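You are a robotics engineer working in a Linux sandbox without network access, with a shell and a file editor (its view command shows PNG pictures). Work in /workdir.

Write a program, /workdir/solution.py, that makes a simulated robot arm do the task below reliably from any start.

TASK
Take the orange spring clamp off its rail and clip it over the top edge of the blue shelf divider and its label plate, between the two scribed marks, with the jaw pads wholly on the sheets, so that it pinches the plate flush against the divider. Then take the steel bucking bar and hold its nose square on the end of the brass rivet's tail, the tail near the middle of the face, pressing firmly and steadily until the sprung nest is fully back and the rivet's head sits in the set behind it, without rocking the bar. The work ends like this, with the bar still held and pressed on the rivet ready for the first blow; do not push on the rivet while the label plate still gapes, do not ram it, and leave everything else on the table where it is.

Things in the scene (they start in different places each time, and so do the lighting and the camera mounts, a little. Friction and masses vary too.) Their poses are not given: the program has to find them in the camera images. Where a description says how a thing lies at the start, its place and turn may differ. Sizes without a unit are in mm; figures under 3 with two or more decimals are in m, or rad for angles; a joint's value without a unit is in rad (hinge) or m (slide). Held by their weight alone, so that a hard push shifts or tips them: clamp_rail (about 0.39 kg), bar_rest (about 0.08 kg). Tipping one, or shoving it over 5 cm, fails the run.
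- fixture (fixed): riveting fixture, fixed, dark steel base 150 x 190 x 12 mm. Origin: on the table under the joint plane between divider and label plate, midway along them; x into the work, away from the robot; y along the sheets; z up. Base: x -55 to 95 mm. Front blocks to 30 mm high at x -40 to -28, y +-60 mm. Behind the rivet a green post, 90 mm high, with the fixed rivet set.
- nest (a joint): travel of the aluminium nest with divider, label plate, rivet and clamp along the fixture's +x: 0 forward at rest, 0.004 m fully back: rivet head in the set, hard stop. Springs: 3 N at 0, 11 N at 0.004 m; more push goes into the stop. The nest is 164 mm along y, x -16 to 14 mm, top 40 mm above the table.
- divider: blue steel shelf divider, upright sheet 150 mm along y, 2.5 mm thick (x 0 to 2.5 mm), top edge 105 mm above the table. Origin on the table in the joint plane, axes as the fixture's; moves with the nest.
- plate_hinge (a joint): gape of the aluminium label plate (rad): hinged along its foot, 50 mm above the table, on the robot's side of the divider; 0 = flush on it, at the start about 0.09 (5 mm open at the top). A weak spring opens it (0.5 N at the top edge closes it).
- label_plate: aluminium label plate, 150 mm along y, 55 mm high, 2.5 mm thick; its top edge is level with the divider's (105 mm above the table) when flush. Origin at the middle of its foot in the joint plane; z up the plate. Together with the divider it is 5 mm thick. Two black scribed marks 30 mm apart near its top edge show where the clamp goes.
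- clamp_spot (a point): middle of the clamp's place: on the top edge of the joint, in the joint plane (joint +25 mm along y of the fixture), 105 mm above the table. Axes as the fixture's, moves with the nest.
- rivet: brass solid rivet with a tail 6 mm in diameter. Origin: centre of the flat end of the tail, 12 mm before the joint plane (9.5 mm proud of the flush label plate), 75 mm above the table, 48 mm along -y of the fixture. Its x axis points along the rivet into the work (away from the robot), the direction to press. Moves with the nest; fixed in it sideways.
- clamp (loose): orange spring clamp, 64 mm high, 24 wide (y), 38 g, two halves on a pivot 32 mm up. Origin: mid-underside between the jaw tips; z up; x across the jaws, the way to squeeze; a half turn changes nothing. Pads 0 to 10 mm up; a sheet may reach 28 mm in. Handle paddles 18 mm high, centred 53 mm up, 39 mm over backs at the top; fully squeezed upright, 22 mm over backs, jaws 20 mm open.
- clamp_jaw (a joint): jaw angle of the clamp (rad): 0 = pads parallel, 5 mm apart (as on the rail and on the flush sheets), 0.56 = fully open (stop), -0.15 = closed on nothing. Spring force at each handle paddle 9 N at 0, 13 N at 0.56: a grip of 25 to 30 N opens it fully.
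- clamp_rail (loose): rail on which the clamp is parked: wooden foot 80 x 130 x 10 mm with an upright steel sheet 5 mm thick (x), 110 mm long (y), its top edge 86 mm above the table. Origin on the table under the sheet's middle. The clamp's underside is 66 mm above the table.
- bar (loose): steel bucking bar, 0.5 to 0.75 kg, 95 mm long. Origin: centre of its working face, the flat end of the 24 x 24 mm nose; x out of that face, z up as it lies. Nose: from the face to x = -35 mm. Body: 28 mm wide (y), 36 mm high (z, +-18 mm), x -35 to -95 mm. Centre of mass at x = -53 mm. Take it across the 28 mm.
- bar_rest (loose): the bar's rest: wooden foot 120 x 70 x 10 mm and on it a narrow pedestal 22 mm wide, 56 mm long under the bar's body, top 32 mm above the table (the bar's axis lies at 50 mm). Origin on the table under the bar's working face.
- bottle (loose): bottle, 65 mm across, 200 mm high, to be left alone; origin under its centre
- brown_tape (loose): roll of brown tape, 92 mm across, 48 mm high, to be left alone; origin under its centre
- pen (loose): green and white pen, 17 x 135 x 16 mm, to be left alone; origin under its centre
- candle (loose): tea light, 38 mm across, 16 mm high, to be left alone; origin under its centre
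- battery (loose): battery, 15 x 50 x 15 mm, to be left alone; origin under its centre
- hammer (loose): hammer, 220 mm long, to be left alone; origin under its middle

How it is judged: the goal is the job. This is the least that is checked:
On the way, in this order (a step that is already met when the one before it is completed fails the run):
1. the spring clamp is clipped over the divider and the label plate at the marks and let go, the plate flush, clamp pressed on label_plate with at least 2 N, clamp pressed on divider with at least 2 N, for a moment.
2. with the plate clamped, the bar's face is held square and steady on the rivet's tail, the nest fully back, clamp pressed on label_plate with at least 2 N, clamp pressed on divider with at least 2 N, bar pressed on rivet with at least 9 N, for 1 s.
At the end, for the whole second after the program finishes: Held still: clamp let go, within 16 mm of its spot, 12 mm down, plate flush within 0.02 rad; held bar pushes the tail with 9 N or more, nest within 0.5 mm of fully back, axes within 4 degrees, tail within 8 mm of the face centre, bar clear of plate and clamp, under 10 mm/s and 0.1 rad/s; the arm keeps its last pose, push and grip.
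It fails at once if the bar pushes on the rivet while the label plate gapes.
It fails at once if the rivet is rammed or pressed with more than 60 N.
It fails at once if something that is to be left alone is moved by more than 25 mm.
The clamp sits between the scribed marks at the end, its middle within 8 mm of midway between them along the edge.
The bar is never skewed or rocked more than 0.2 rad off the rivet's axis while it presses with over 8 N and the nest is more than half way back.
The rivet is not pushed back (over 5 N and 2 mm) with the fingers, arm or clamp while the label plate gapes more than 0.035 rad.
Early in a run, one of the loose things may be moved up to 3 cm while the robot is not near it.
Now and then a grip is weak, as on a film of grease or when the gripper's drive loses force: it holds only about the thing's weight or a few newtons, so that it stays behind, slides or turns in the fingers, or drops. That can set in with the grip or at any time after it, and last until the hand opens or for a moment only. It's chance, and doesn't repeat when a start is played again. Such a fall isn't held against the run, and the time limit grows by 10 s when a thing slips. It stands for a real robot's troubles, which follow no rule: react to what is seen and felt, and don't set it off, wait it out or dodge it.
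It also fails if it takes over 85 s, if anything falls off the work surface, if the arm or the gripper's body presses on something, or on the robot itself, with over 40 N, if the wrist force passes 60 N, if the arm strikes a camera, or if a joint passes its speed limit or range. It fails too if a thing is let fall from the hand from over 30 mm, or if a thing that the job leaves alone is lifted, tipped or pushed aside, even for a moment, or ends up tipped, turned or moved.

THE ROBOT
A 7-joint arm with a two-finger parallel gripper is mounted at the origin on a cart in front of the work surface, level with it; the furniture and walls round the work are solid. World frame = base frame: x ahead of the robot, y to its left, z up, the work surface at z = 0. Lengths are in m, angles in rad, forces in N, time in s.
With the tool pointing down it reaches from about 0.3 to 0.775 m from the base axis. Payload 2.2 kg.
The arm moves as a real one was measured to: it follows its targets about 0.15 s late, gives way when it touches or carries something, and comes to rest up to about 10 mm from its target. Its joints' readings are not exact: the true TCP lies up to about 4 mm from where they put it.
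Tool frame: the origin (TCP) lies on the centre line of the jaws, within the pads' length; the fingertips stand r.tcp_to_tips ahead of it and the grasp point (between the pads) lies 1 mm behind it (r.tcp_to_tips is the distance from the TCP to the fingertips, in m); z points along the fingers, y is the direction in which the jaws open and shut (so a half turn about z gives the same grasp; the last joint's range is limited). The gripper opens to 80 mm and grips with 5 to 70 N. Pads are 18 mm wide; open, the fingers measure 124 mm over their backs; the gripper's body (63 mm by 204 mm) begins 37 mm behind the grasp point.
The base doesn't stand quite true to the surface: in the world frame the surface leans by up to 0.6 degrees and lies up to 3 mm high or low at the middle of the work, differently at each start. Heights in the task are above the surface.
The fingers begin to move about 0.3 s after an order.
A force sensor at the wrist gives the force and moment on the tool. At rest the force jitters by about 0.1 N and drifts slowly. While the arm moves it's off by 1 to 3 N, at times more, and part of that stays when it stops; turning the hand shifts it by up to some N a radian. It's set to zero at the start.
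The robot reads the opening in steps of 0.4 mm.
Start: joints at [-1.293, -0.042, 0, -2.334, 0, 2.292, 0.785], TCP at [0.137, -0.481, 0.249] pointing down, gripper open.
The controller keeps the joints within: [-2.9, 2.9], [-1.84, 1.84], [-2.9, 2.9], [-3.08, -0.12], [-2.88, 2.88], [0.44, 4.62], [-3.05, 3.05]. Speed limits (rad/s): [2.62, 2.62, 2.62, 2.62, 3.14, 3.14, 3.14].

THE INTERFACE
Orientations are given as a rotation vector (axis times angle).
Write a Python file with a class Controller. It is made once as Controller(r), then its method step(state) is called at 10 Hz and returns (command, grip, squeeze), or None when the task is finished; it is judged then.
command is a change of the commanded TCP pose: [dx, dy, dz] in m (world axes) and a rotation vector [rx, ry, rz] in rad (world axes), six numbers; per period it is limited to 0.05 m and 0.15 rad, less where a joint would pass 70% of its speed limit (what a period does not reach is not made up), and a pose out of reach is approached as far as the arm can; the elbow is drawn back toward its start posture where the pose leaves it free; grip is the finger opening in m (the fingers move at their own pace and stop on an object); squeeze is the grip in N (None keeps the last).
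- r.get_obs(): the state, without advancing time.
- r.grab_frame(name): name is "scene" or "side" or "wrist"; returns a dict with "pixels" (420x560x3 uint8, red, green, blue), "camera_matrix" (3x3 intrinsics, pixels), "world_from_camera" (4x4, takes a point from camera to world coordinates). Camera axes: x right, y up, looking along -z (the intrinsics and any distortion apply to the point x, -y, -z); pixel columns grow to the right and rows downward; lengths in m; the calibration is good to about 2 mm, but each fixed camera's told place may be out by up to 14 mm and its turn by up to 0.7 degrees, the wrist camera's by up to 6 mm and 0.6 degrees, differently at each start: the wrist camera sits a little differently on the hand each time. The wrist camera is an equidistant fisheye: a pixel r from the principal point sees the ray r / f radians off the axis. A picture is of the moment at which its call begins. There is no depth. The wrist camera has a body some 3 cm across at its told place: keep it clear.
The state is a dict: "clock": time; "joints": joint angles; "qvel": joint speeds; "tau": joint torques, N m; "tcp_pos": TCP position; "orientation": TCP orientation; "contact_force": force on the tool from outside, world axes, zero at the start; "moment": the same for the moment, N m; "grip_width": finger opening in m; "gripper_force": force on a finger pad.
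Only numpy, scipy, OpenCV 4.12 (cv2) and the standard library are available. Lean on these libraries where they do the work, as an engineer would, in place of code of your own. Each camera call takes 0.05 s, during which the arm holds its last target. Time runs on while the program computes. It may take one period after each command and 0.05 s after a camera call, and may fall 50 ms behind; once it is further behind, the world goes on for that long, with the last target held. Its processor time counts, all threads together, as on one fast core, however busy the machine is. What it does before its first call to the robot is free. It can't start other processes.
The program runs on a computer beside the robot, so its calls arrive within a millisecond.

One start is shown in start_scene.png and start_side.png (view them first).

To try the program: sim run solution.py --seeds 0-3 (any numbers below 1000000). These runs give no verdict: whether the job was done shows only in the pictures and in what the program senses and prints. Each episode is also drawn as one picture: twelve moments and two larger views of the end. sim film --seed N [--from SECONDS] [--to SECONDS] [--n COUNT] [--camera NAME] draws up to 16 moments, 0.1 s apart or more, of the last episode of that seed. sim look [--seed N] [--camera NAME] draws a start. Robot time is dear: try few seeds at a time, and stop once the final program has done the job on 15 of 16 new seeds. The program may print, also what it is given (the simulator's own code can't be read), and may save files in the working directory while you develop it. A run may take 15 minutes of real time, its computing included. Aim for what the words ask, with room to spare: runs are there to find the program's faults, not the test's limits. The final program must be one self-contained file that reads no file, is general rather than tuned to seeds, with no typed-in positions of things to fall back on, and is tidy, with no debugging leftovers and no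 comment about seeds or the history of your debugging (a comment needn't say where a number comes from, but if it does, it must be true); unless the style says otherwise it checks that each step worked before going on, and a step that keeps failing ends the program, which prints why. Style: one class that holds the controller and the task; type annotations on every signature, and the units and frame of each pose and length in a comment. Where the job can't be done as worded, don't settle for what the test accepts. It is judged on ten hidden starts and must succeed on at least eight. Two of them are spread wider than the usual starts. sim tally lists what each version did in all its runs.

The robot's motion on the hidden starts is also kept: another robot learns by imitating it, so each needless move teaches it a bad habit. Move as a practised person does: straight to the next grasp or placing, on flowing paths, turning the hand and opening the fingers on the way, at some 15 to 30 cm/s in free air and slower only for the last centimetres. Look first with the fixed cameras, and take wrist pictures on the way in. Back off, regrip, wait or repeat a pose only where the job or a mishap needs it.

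```bash
cd /workdir; ls -la; sim --help; nproc; python3 -V
```

View /workdir/start_scene.png

View /workdir/start_side.png

```text
total 700
drwxr-xr-x  3 agent agent   4096 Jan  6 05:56 .
drwxr-xr-x 23 root  root    4096 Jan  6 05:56 ..
drwxr-xr-x  2 agent agent   4096 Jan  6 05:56 pics
-rw-r--r--  1 agent agent 422378 Jan  1  1970 start_scene.png
-rw-r--r--  1 agent agent 276478 Jan  1  1970 start_side.png
usage: sim [-h] {run,look,film,tally} ...

positional arguments:
  {run,look,film,tally}

options:
  -h, --help            show this help message and exit
4
Python 3.13.15
```

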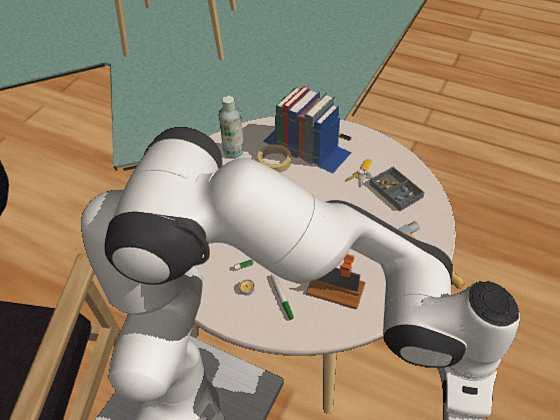

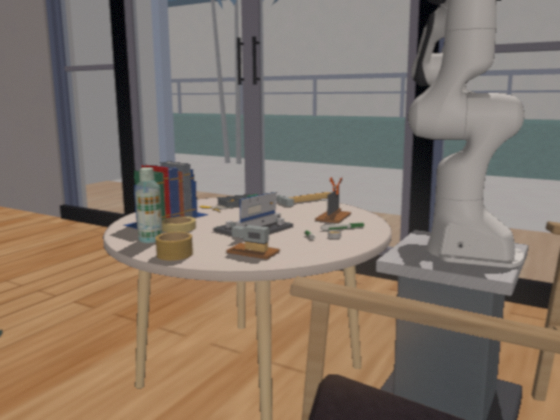

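```bash
cd /workdir; for c in run look film tally; do sim $c --help; done; ls pics; for s in 0 1 2 3; do sim look --seed $s; done; ls -la pics; pip list 2>/dev/null
```

```text
usage: sim run [-h] [--seeds SEEDS] [--film] program

positional arguments:
  program

options:
  -h, --help     show this help message and exit
  --seeds SEEDS
  --film
usage: sim look [-h] [--seed SEED] [--camera CAMERA]

options:
  -h, --help       show this help message and exit
  --seed SEED
  --camera CAMERA
usage: sim film [-h] [--seed SEED] [--from START] [--to STOP] [--n N]
                [--camera CAMERA]

options:
  -h, --help       show this help message and exit
  --seed SEED
  --from START
  --to STOP
  --n N
  --camera CAMERA
usage: sim tally [-h] [program]

positional arguments:
  program

options:
  -h, --help  show this help message and exit
picture: /workdir/pics/look_1.png
picture: /workdir/pics/look_2.png
picture: /workdir/pics/look_3.png
picture: /workdir/pics/look_4.png
total 1676
drwxr-xr-x 2 agent agent   4096 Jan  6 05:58 .
drwxr-xr-x 3 agent agent   4096 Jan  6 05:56 ..
-rw-r--r-- 1 agent agent 420160 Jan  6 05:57 look_1.png
-rw-r--r-- 1 agent agent 423755 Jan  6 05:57 look_2.png
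-rw-r--r-- 1 agent agent 428885 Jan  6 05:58 look_3.png
-rw-r--r-- 1 agent agent 427076 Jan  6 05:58 look_4.png
```

```bash
cd /workdir; python3 -c "
import cv2,numpy as np
I=[cv2.imread(f'pics/look_{i}.png') for i in (1,2,3,4)]
print(I[0].shape)
cv2.imwrite('m.png',np.vstack([np.hstack(I[:2]),np.hstack(I[2:])]))"; python3 -c "import matplotlib" ; python3 -c "import scipy;print(scipy.__version__)"
```

View /workdir/m.png

```text
(420, 560, 3)
1.16.1
Traceback (most recent call last):
  File "<string>", line 1, in <module>
    import matplotlib
ModuleNotFoundError: No module named 'matplotlib'
```

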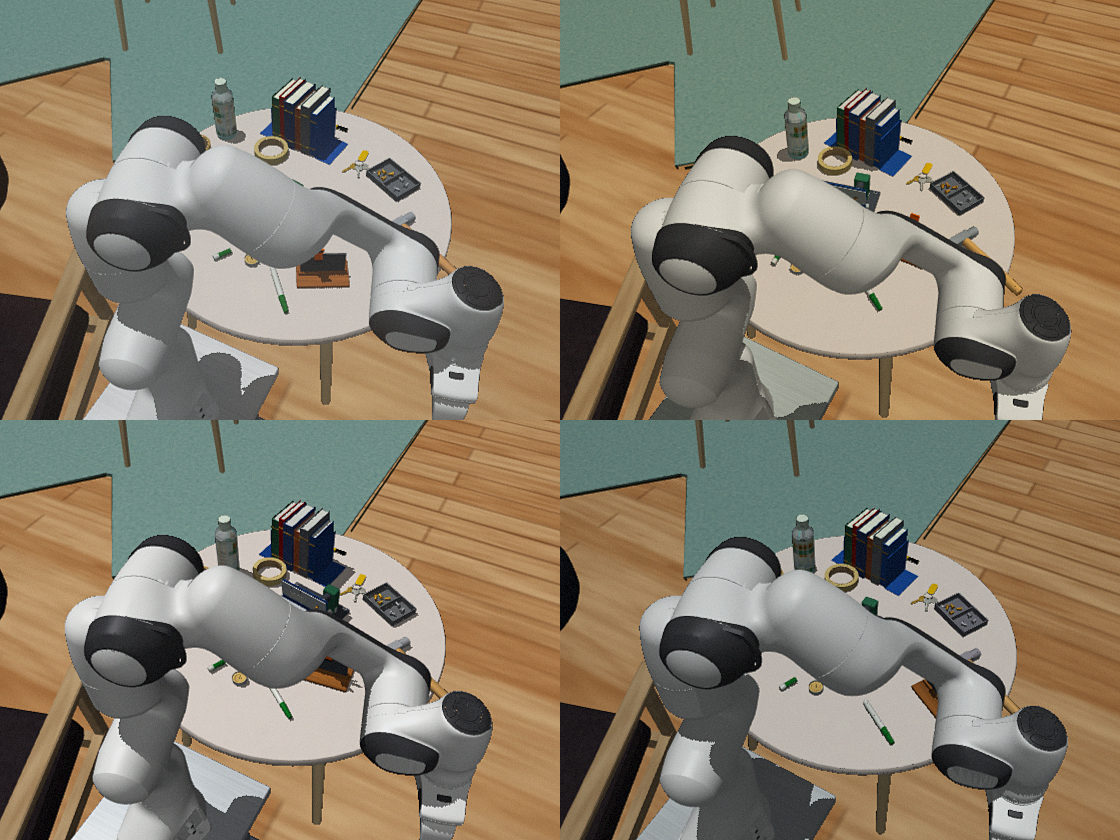

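```bash
cd /workdir; mkdir -p d; cat > ex1.py <<'E'
import numpy as np, pickle, cv2, time, os
from scipy.spatial.transform import Rotation as Ro
np.set_printoptions(precision=4,suppress=True,linewidth=160)
class Controller:
    def __init__(s,r):
        s.r=r; s.g=s.run(); s.log=[]; s.fr=[]
    def step(s,st):
        s.st=st; s.log.append(st)
        return next(s.g,None)
    def snap(s,n):
        o=s.r.get_obs(); f=s.r.grab_frame(n); s.fr.append((n,o,f)); return f
    def go(s,p,R,T):
        p0,R0=s.p.copy(),s.R
        rv=(R*R0.inv()).as_rotvec(); n=int(T*10)
        for i in range(1,n+1):
            u=i/n; u=u*u*(3-2*u)
            pn=p0+(p-p0)*u; Rn=Ro.from_rotvec(rv*u)*R0
            c=np.r_[pn-s.p,(Rn*s.R.inv()).as_rotvec()]; s.p,s.R=pn,Rn
            if i%4==0: s.snap('wrist')
            yield c,0.08,None
        for i in range(8): yield np.zeros(6),0.08,None
        print('err',s.st['tcp_pos']-s.p,(Ro.from_rotvec(s.st['orientation'])*s.R.inv()).as_rotvec(),s.st['contact_force'],s.st['joints'])
    def run(s):
        print(s.st, s.r.tcp_to_tips,[a for a in dir(s.r) if a[0]!='_'])
        for n in ('scene','side','wrist'):
            f=s.snap(n); print(n,f['camera_matrix'],f['world_from_camera'],f.keys())
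        s.p=np.array(s.st['tcp_pos']); s.R=Ro.from_rotvec(s.st['orientation'])
        print(s.R.as_matrix())
        D=Ro.from_rotvec([np.pi,0,0])
        for p in ([0.36,-0.2,0.26],[0.45,0,0.26],[0.42,0.15,0.24]):
            yield from s.go(np.array(p),D,2.0)
            for n in ('scene','side','wrist'): s.snap(n)
        pickle.dump((s.log,s.fr),open(f'd/ex1_{time.time():.0f}_{os.getpid()}.pkl','wb'))
E
time sim run ex1.py --seeds 0-1; ls d pics
```

```text
seed 0: ran (11.05 s)
  peaks (forces smoothed over 0.04 s; joint_speed as a share of its limit): {'wrist_N': 1.94, 'joint_speed': 0.18}
  printed:
    {'clock': 0.0, 'joints': array([-1.2931, -0.0426,  0.0001, -2.3374, -0.    ,  2.2922,  0.7854]), 'qvel': array([-0.0033, -0.0008, -0.0026,  0.0002,  0.0019,  0.0054,  0.0003]), 'tau': array([ -0.0407, -26.8718,  -0.0763,  21.4198,   0.4758,   2.4737,   0.0404]), 'tcp_pos': array([ 0.1368, -0.4796,  0.2483]), 'orientation': array([-2.5064,  1.8916,  0.0031]), 'contact_force': array([0., 0., 0.]), 'moment': array([-0.0016, -0.001 , -0.0024]), 'gripper_force': 0.0, 'grip_width': 0.080514} 0.008 ['Unreachable', 'get_obs', 'grab_frame', 'tcp_to_tips']
    scene [[566.8968   0.     286.2727]
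     [  0.     566.8968 208.2393]
     [  0.       0.       1.    ]] [[ 0.4312  0.6837 -0.5888 -0.35  ]
     [-0.9016  0.3016 -0.3101 -0.4583]
     [-0.0344  0.6646  0.7464  1.1768]
     [ 0.      0.      0.      1.    ]] dict_keys(['pixels', 'camera_matrix', 'world_from_camera'])
    side [[515.2948   0.     268.0221]
     [  0.     515.2948 198.4978]
     [  0.       0.       1.    ]] [[-0.8623  0.0917 -0.4981 -0.2543]
     [-0.5063 -0.1846  0.8424  1.3066]
     [-0.0147  0.9785  0.2056  0.3947]
     [ 0.      0.      0.      1.    ]] dict_keys(['pixels', 'camera_matrix', 'world_from_camera'])
    wrist [[363.0448   0.     273.4768]
     [  0.     363.0448 204.6691]
     [  0.       0.       1.    ]] [[-0.9612  0.2582  0.0972  0.1449]
     [-0.2759 -0.9001 -0.3371 -0.5564]
     [ 0.0005 -0.3508  0.9364  0.3326]
     [ 0.      0.      0.      1.    ]] dict_keys(['pixels', 'camera_matrix', 'world_from_camera'])
    [[ 0.2742 -0.9617 -0.0007]
     [-0.9617 -0.2742  0.0024]
     [-0.0025  0.     -1.    ]]
    err [ 0.0003 -0.0015 -0.0027] [-0.0043 -0.0026 -0.0138] [-2.6273 -1.4276 -0.0647] [-0.6932 -0.3198  0.185  -2.604   0.0738  2.2922  0.2333]
    err [-0.0034 -0.001   0.0003] [ 0.0092 -0.0108  0.0062] [-2.5927 -1.3208 -0.1873] [-0.2523 -0.2251  0.2457 -2.502   0.0849  2.2922  0.7111]
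    err [-0.0052 -0.003   0.0018] [0.0057 0.0181 0.0053] [-2.4919 -1.2983  0.2005] [ 0.128  -0.1981  0.2095 -2.5239  0.0709  2.3135  1.065 ]
seed 1: ran (11.05 s)
  peaks (forces smoothed over 0.04 s; joint_speed as a share of its limit): {'wrist_N': 1.95, 'joint_speed': 0.18}
  printed:
    {'clock': 0.0, 'joints': array([-1.2931, -0.0426,  0.0001, -2.3374,  0.    ,  2.2923,  0.7854]), 'qvel': array([-0.0028, -0.0004,  0.0033,  0.0023,  0.0017,  0.003 ,  0.0016]), 'tau': array([  0.2184, -26.949 ,   0.1907,  21.3852,   0.4744,   2.4688,   0.0403]), 'tcp_pos': array([ 0.1368, -0.4796,  0.2483]), 'orientation': array([-2.5064,  1.8916,  0.0031]), 'contact_force': array([0., 0., 0.]), 'moment': array([ 0.0024, -0.0054,  0.0016]), 'gripper_force': 0.0, 'grip_width': 0.080514} 0.008 ['Unreachable', 'get_obs', 'grab_frame', 'tcp_to_tips']
    scene [[566.8968   0.     286.2727]
     [  0.     566.8968 208.2393]
     [  0.       0.       1.    ]] [[ 0.4534  0.6658 -0.5925 -0.3208]
     [-0.8913  0.3315 -0.3094 -0.4304]
     [-0.0096  0.6684  0.7437  1.1788]
     [ 0.      0.      0.      1.    ]] dict_keys(['pixels', 'camera_matrix', 'world_from_camera'])
    side [[515.2948   0.     268.0221]
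     [  0.     515.2948 198.4978]
     [  0.       0.       1.    ]] [[-0.8715  0.1096 -0.478  -0.2331]
     [-0.4904 -0.1888  0.8508  1.3132]
     [ 0.003   0.9759  0.2182  0.4143]
     [ 0.      0.      0.      1.    ]] dict_keys(['pixels', 'camera_matrix', 'world_from_camera'])
    wrist [[363.0448   0.     273.4768]
     [  0.     363.0448 204.6691]
     [  0.       0.       1.    ]] [[-0.9612  0.2582  0.0972  0.1449]
     [-0.2759 -0.9001 -0.3371 -0.5564]
     [ 0.0005 -0.3508  0.9364  0.3326]
     [ 0.      0.      0.      1.    ]] dict_keys(['pixels', 'camera_matrix', 'world_from_camera'])
    [[ 0.2742 -0.9617 -0.0007]
     [-0.9617 -0.2742  0.0024]
     [-0.0025  0.     -1.    ]]
    err [ 0.0003 -0.0015 -0.0027] [-0.0043 -0.0026 -0.0137] [ 0.8319  2.055  -0.203 ] [-0.6932 -0.3198  0.185  -2.604   0.0738  2.2922  0.2333]
    err [-0.0034 -0.001   0.0003] [ 0.0092 -0.0108  0.0062] [0.3439 1.8113 0.1542] [-0.2523 -0.2251  0.2457 -2.5019  0.0849  2.2922  0.7111]
    err [-0.0052 -0.003   0.0018] [0.0057 0.0181 0.0053] [0.6885 1.8216 0.1499] [ 0.128  -0.198   0.2095 -2.5239  0.0709  2.3135  1.065 ]
seed 0 drawn, picture: /workdir/pics/film_2_0.png
seed 1 drawn, picture: /workdir/pics/film_2_1.png
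2 run
d:
ex1_1799215188_959.pkl
ex1_1799215189_960.pkl

pics:
film_2_0.png
film_2_1.png
look_1.png
look_2.png
look_3.png
look_4.png

real	1m11.217s
user	0m0.057s
sys	0m0.013s
```

```bash
cd /workdir; cat > v.py <<'E'
import pickle,glob,cv2,numpy as np
from scipy.spatial.transform import Rotation as Ro
np.set_printoptions(precision=4,suppress=True,linewidth=160)
for k,f in enumerate(sorted(glob.glob('d/ex1*'))):
    log,fr=pickle.load(open(f,'rb'))
    W=[x for x in fr if x[0]=='wrist']
    for n,o,F in W[::4]:
        T=np.eye(4);T[:3,:3]=Ro.from_rotvec(o['orientation']).as_matrix();T[:3,3]=o['tcp_pos']
        print((np.linalg.inv(T)@F['world_from_camera'])[:3].ravel())
    I=[W[i][2]['pixels'] for i in (0,3,4,6,12,18)]+[x[2]['pixels'] for x in fr if x[0]=='scene'][1:]
    cv2.imwrite(f'm{k}.png',np.vstack([np.hstack(I[i:i+3]) for i in (0,3,6)])[...,::-1])
E
python3 v.py
```

View /workdir/m0.png

View /workdir/m1.png

View /workdir/pics/film_2_0.png

```text
[ 0.0017  0.9373  0.3485  0.0758  1.     -0.0014 -0.0011  0.0132 -0.0005  0.3485 -0.9373 -0.0844]
[ 0.0017  0.9373  0.3485  0.0758  1.     -0.0015 -0.0011  0.0132 -0.0005  0.3485 -0.9373 -0.0845]
[ 0.0017  0.9373  0.3485  0.0758  1.     -0.0015 -0.0011  0.0132 -0.0005  0.3485 -0.9373 -0.0845]
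[ 0.0018  0.9373  0.3485  0.0758  1.     -0.0015 -0.0011  0.0132 -0.0005  0.3485 -0.9373 -0.0845]
[ 0.0017  0.9373  0.3485  0.0758  1.     -0.0014 -0.0011  0.0132 -0.0005  0.3485 -0.9373 -0.0844]
[ 0.0018  0.9373  0.3485  0.0758  1.     -0.0015 -0.0011  0.0132 -0.0005  0.3485 -0.9373 -0.0845]
[ 0.0017  0.9373  0.3485  0.0758  1.     -0.0015 -0.0011  0.0132 -0.0005  0.3485 -0.9373 -0.0844]
[ 0.0018  0.9373  0.3485  0.0758  1.     -0.0015 -0.0011  0.0132 -0.0005  0.3485 -0.9373 -0.0845]
[ 0.0017  0.9373  0.3485  0.0758  1.     -0.0015 -0.0011  0.0132 -0.0005  0.3485 -0.9373 -0.0845]
[ 0.0018  0.9373  0.3485  0.0758  1.     -0.0015 -0.0011  0.0132 -0.0005  0.3485 -0.9373 -0.0845]
```

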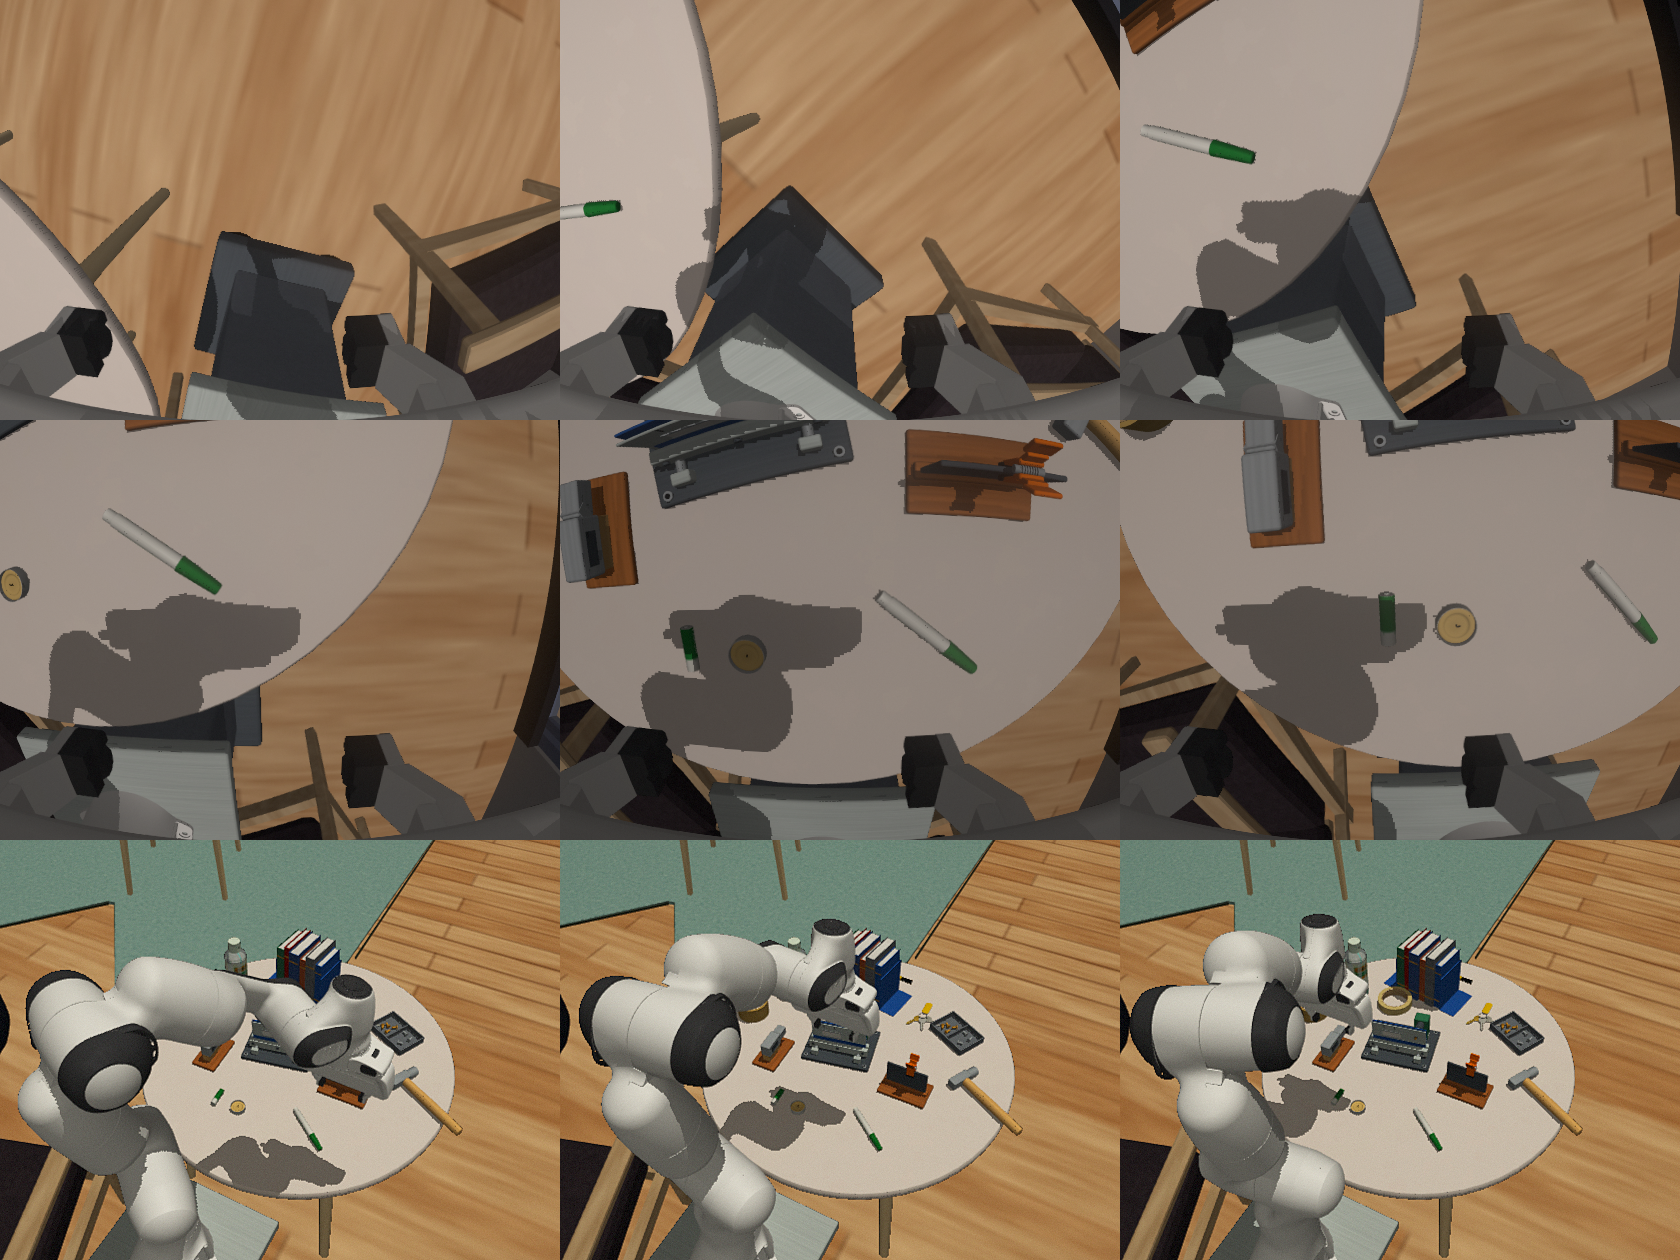

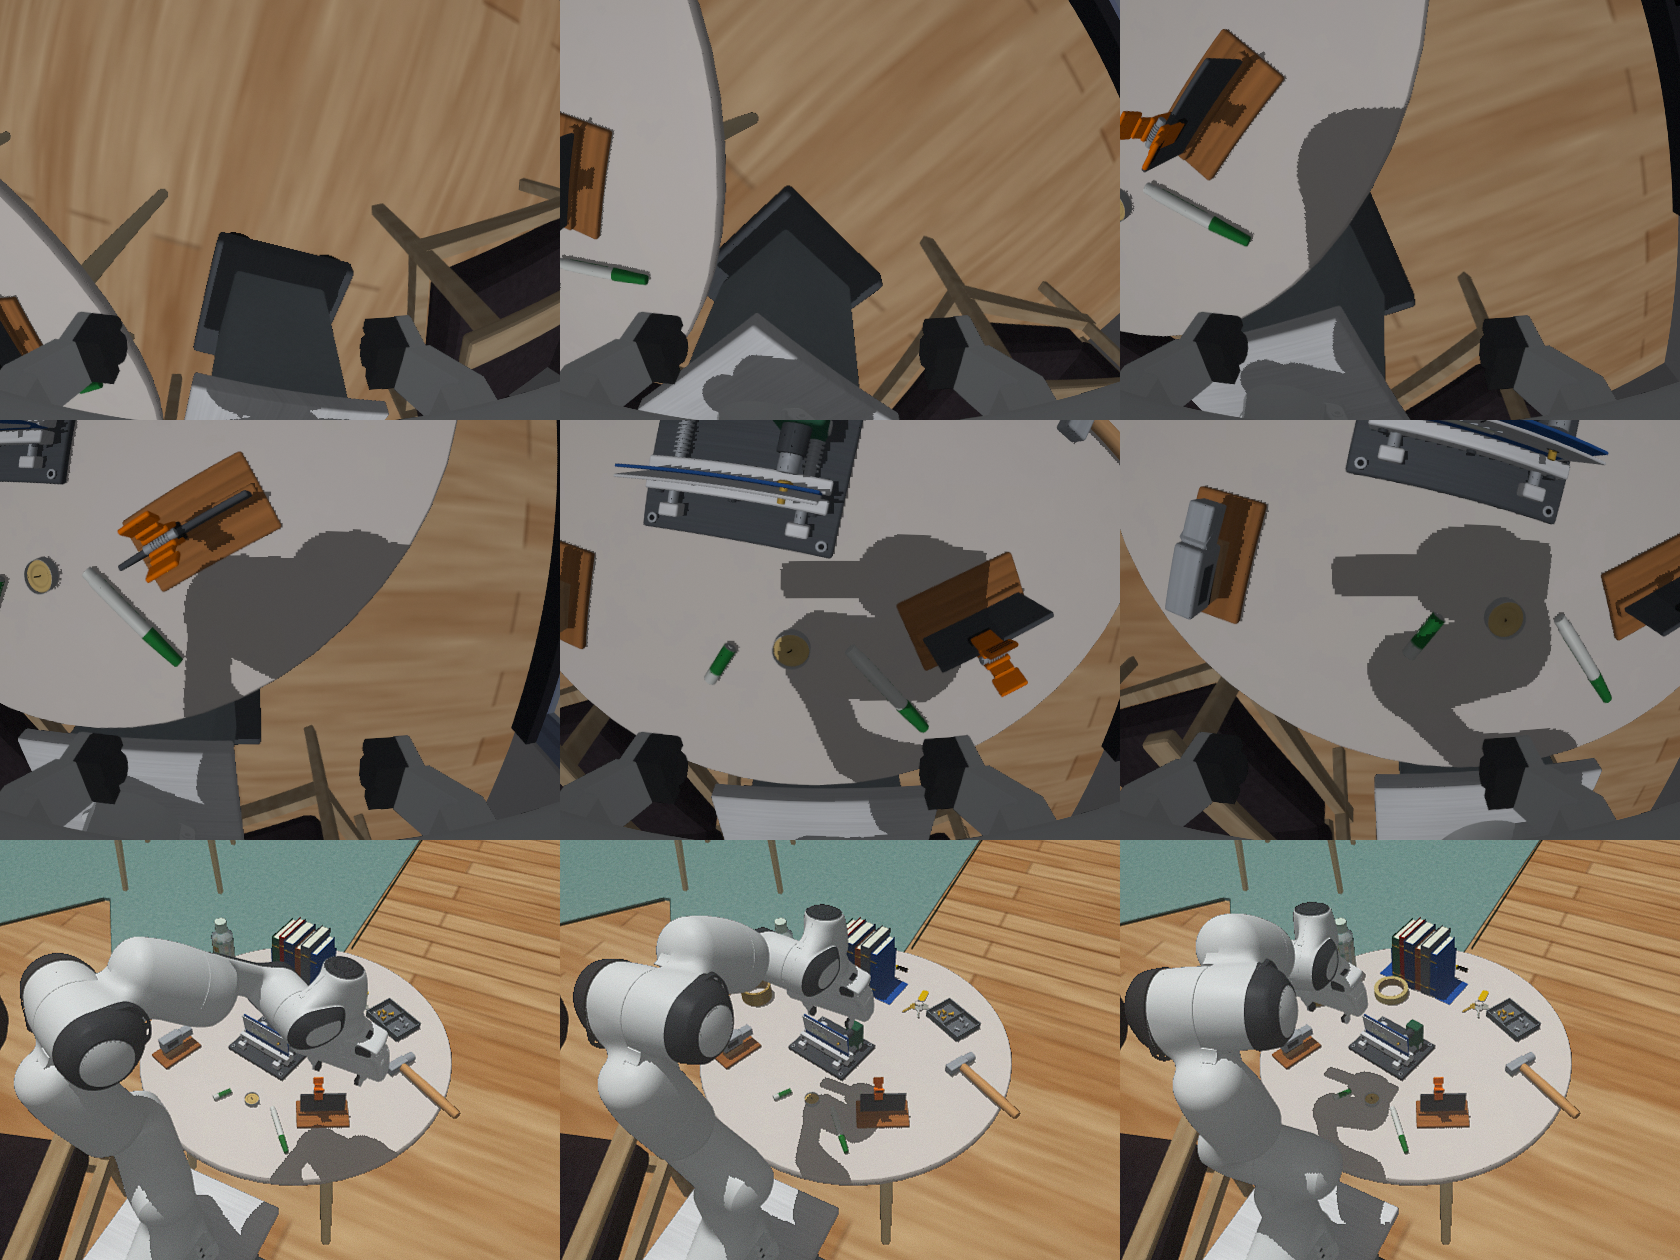

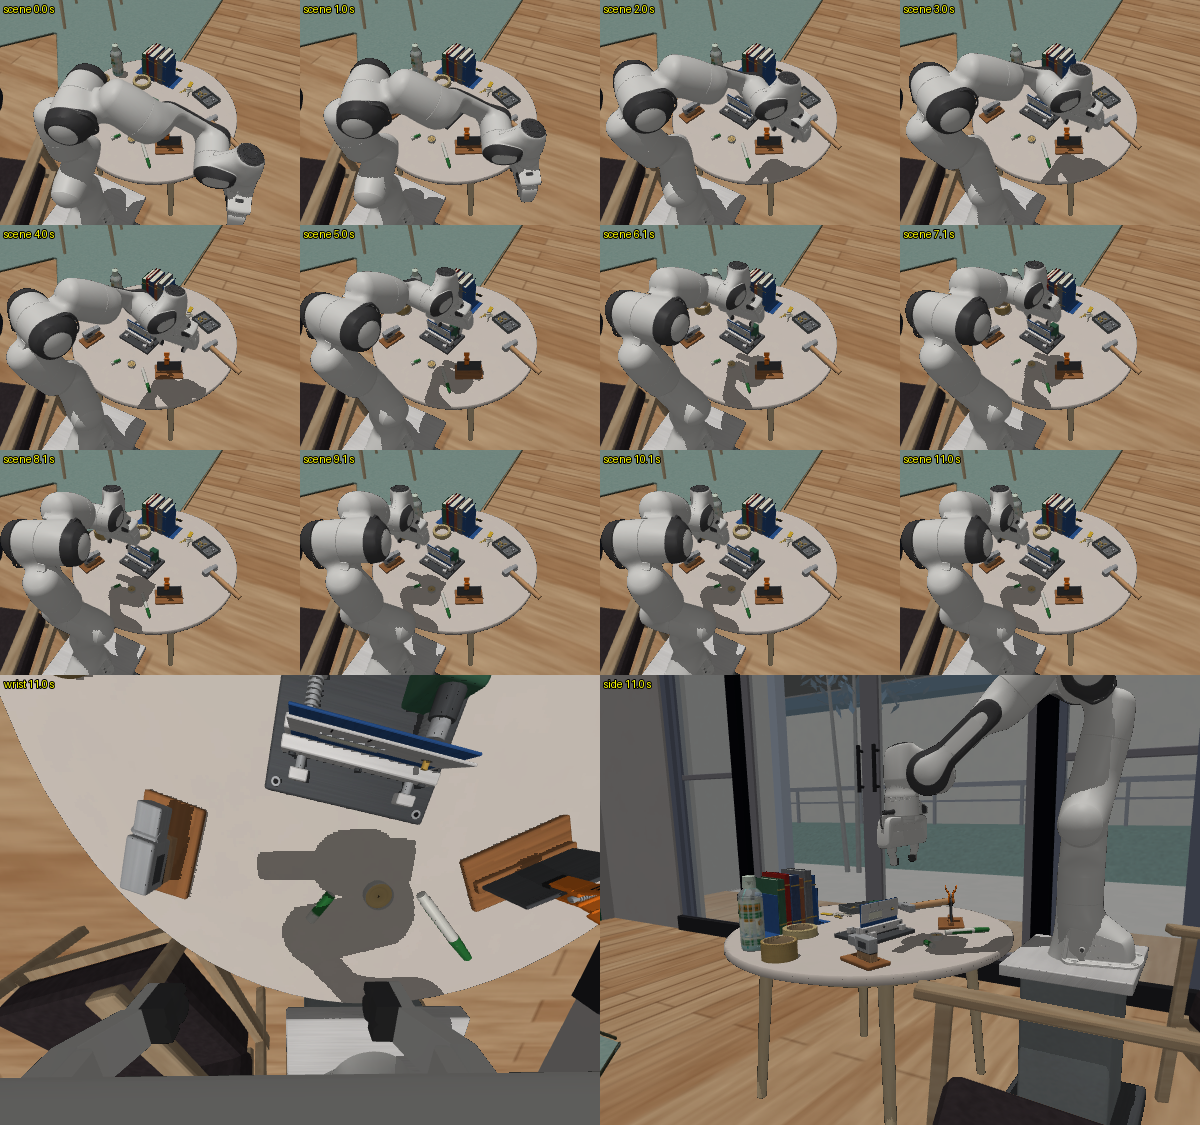

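```bash
cd /workdir; for s in 0 1 2 3 4 5 6 7 8 9 10 11; do f=$(sim look --seed $s --camera side | awk '{print $2}'); cp $f d/side_$s.png; done;  python3 -c "
import cv2,numpy as np
I=[cv2.resize(cv2.imread(f'd/side_{i}.png')[140:290,90:410],None,fx=2,fy=2,interpolation=cv2.INTER_CUBIC) for i in range(12)]
cv2.imwrite('m.png',np.vstack([np.hstack(I[i:i+3]) for i in (0,3,6,9)]))"
```

View /workdir/m.png

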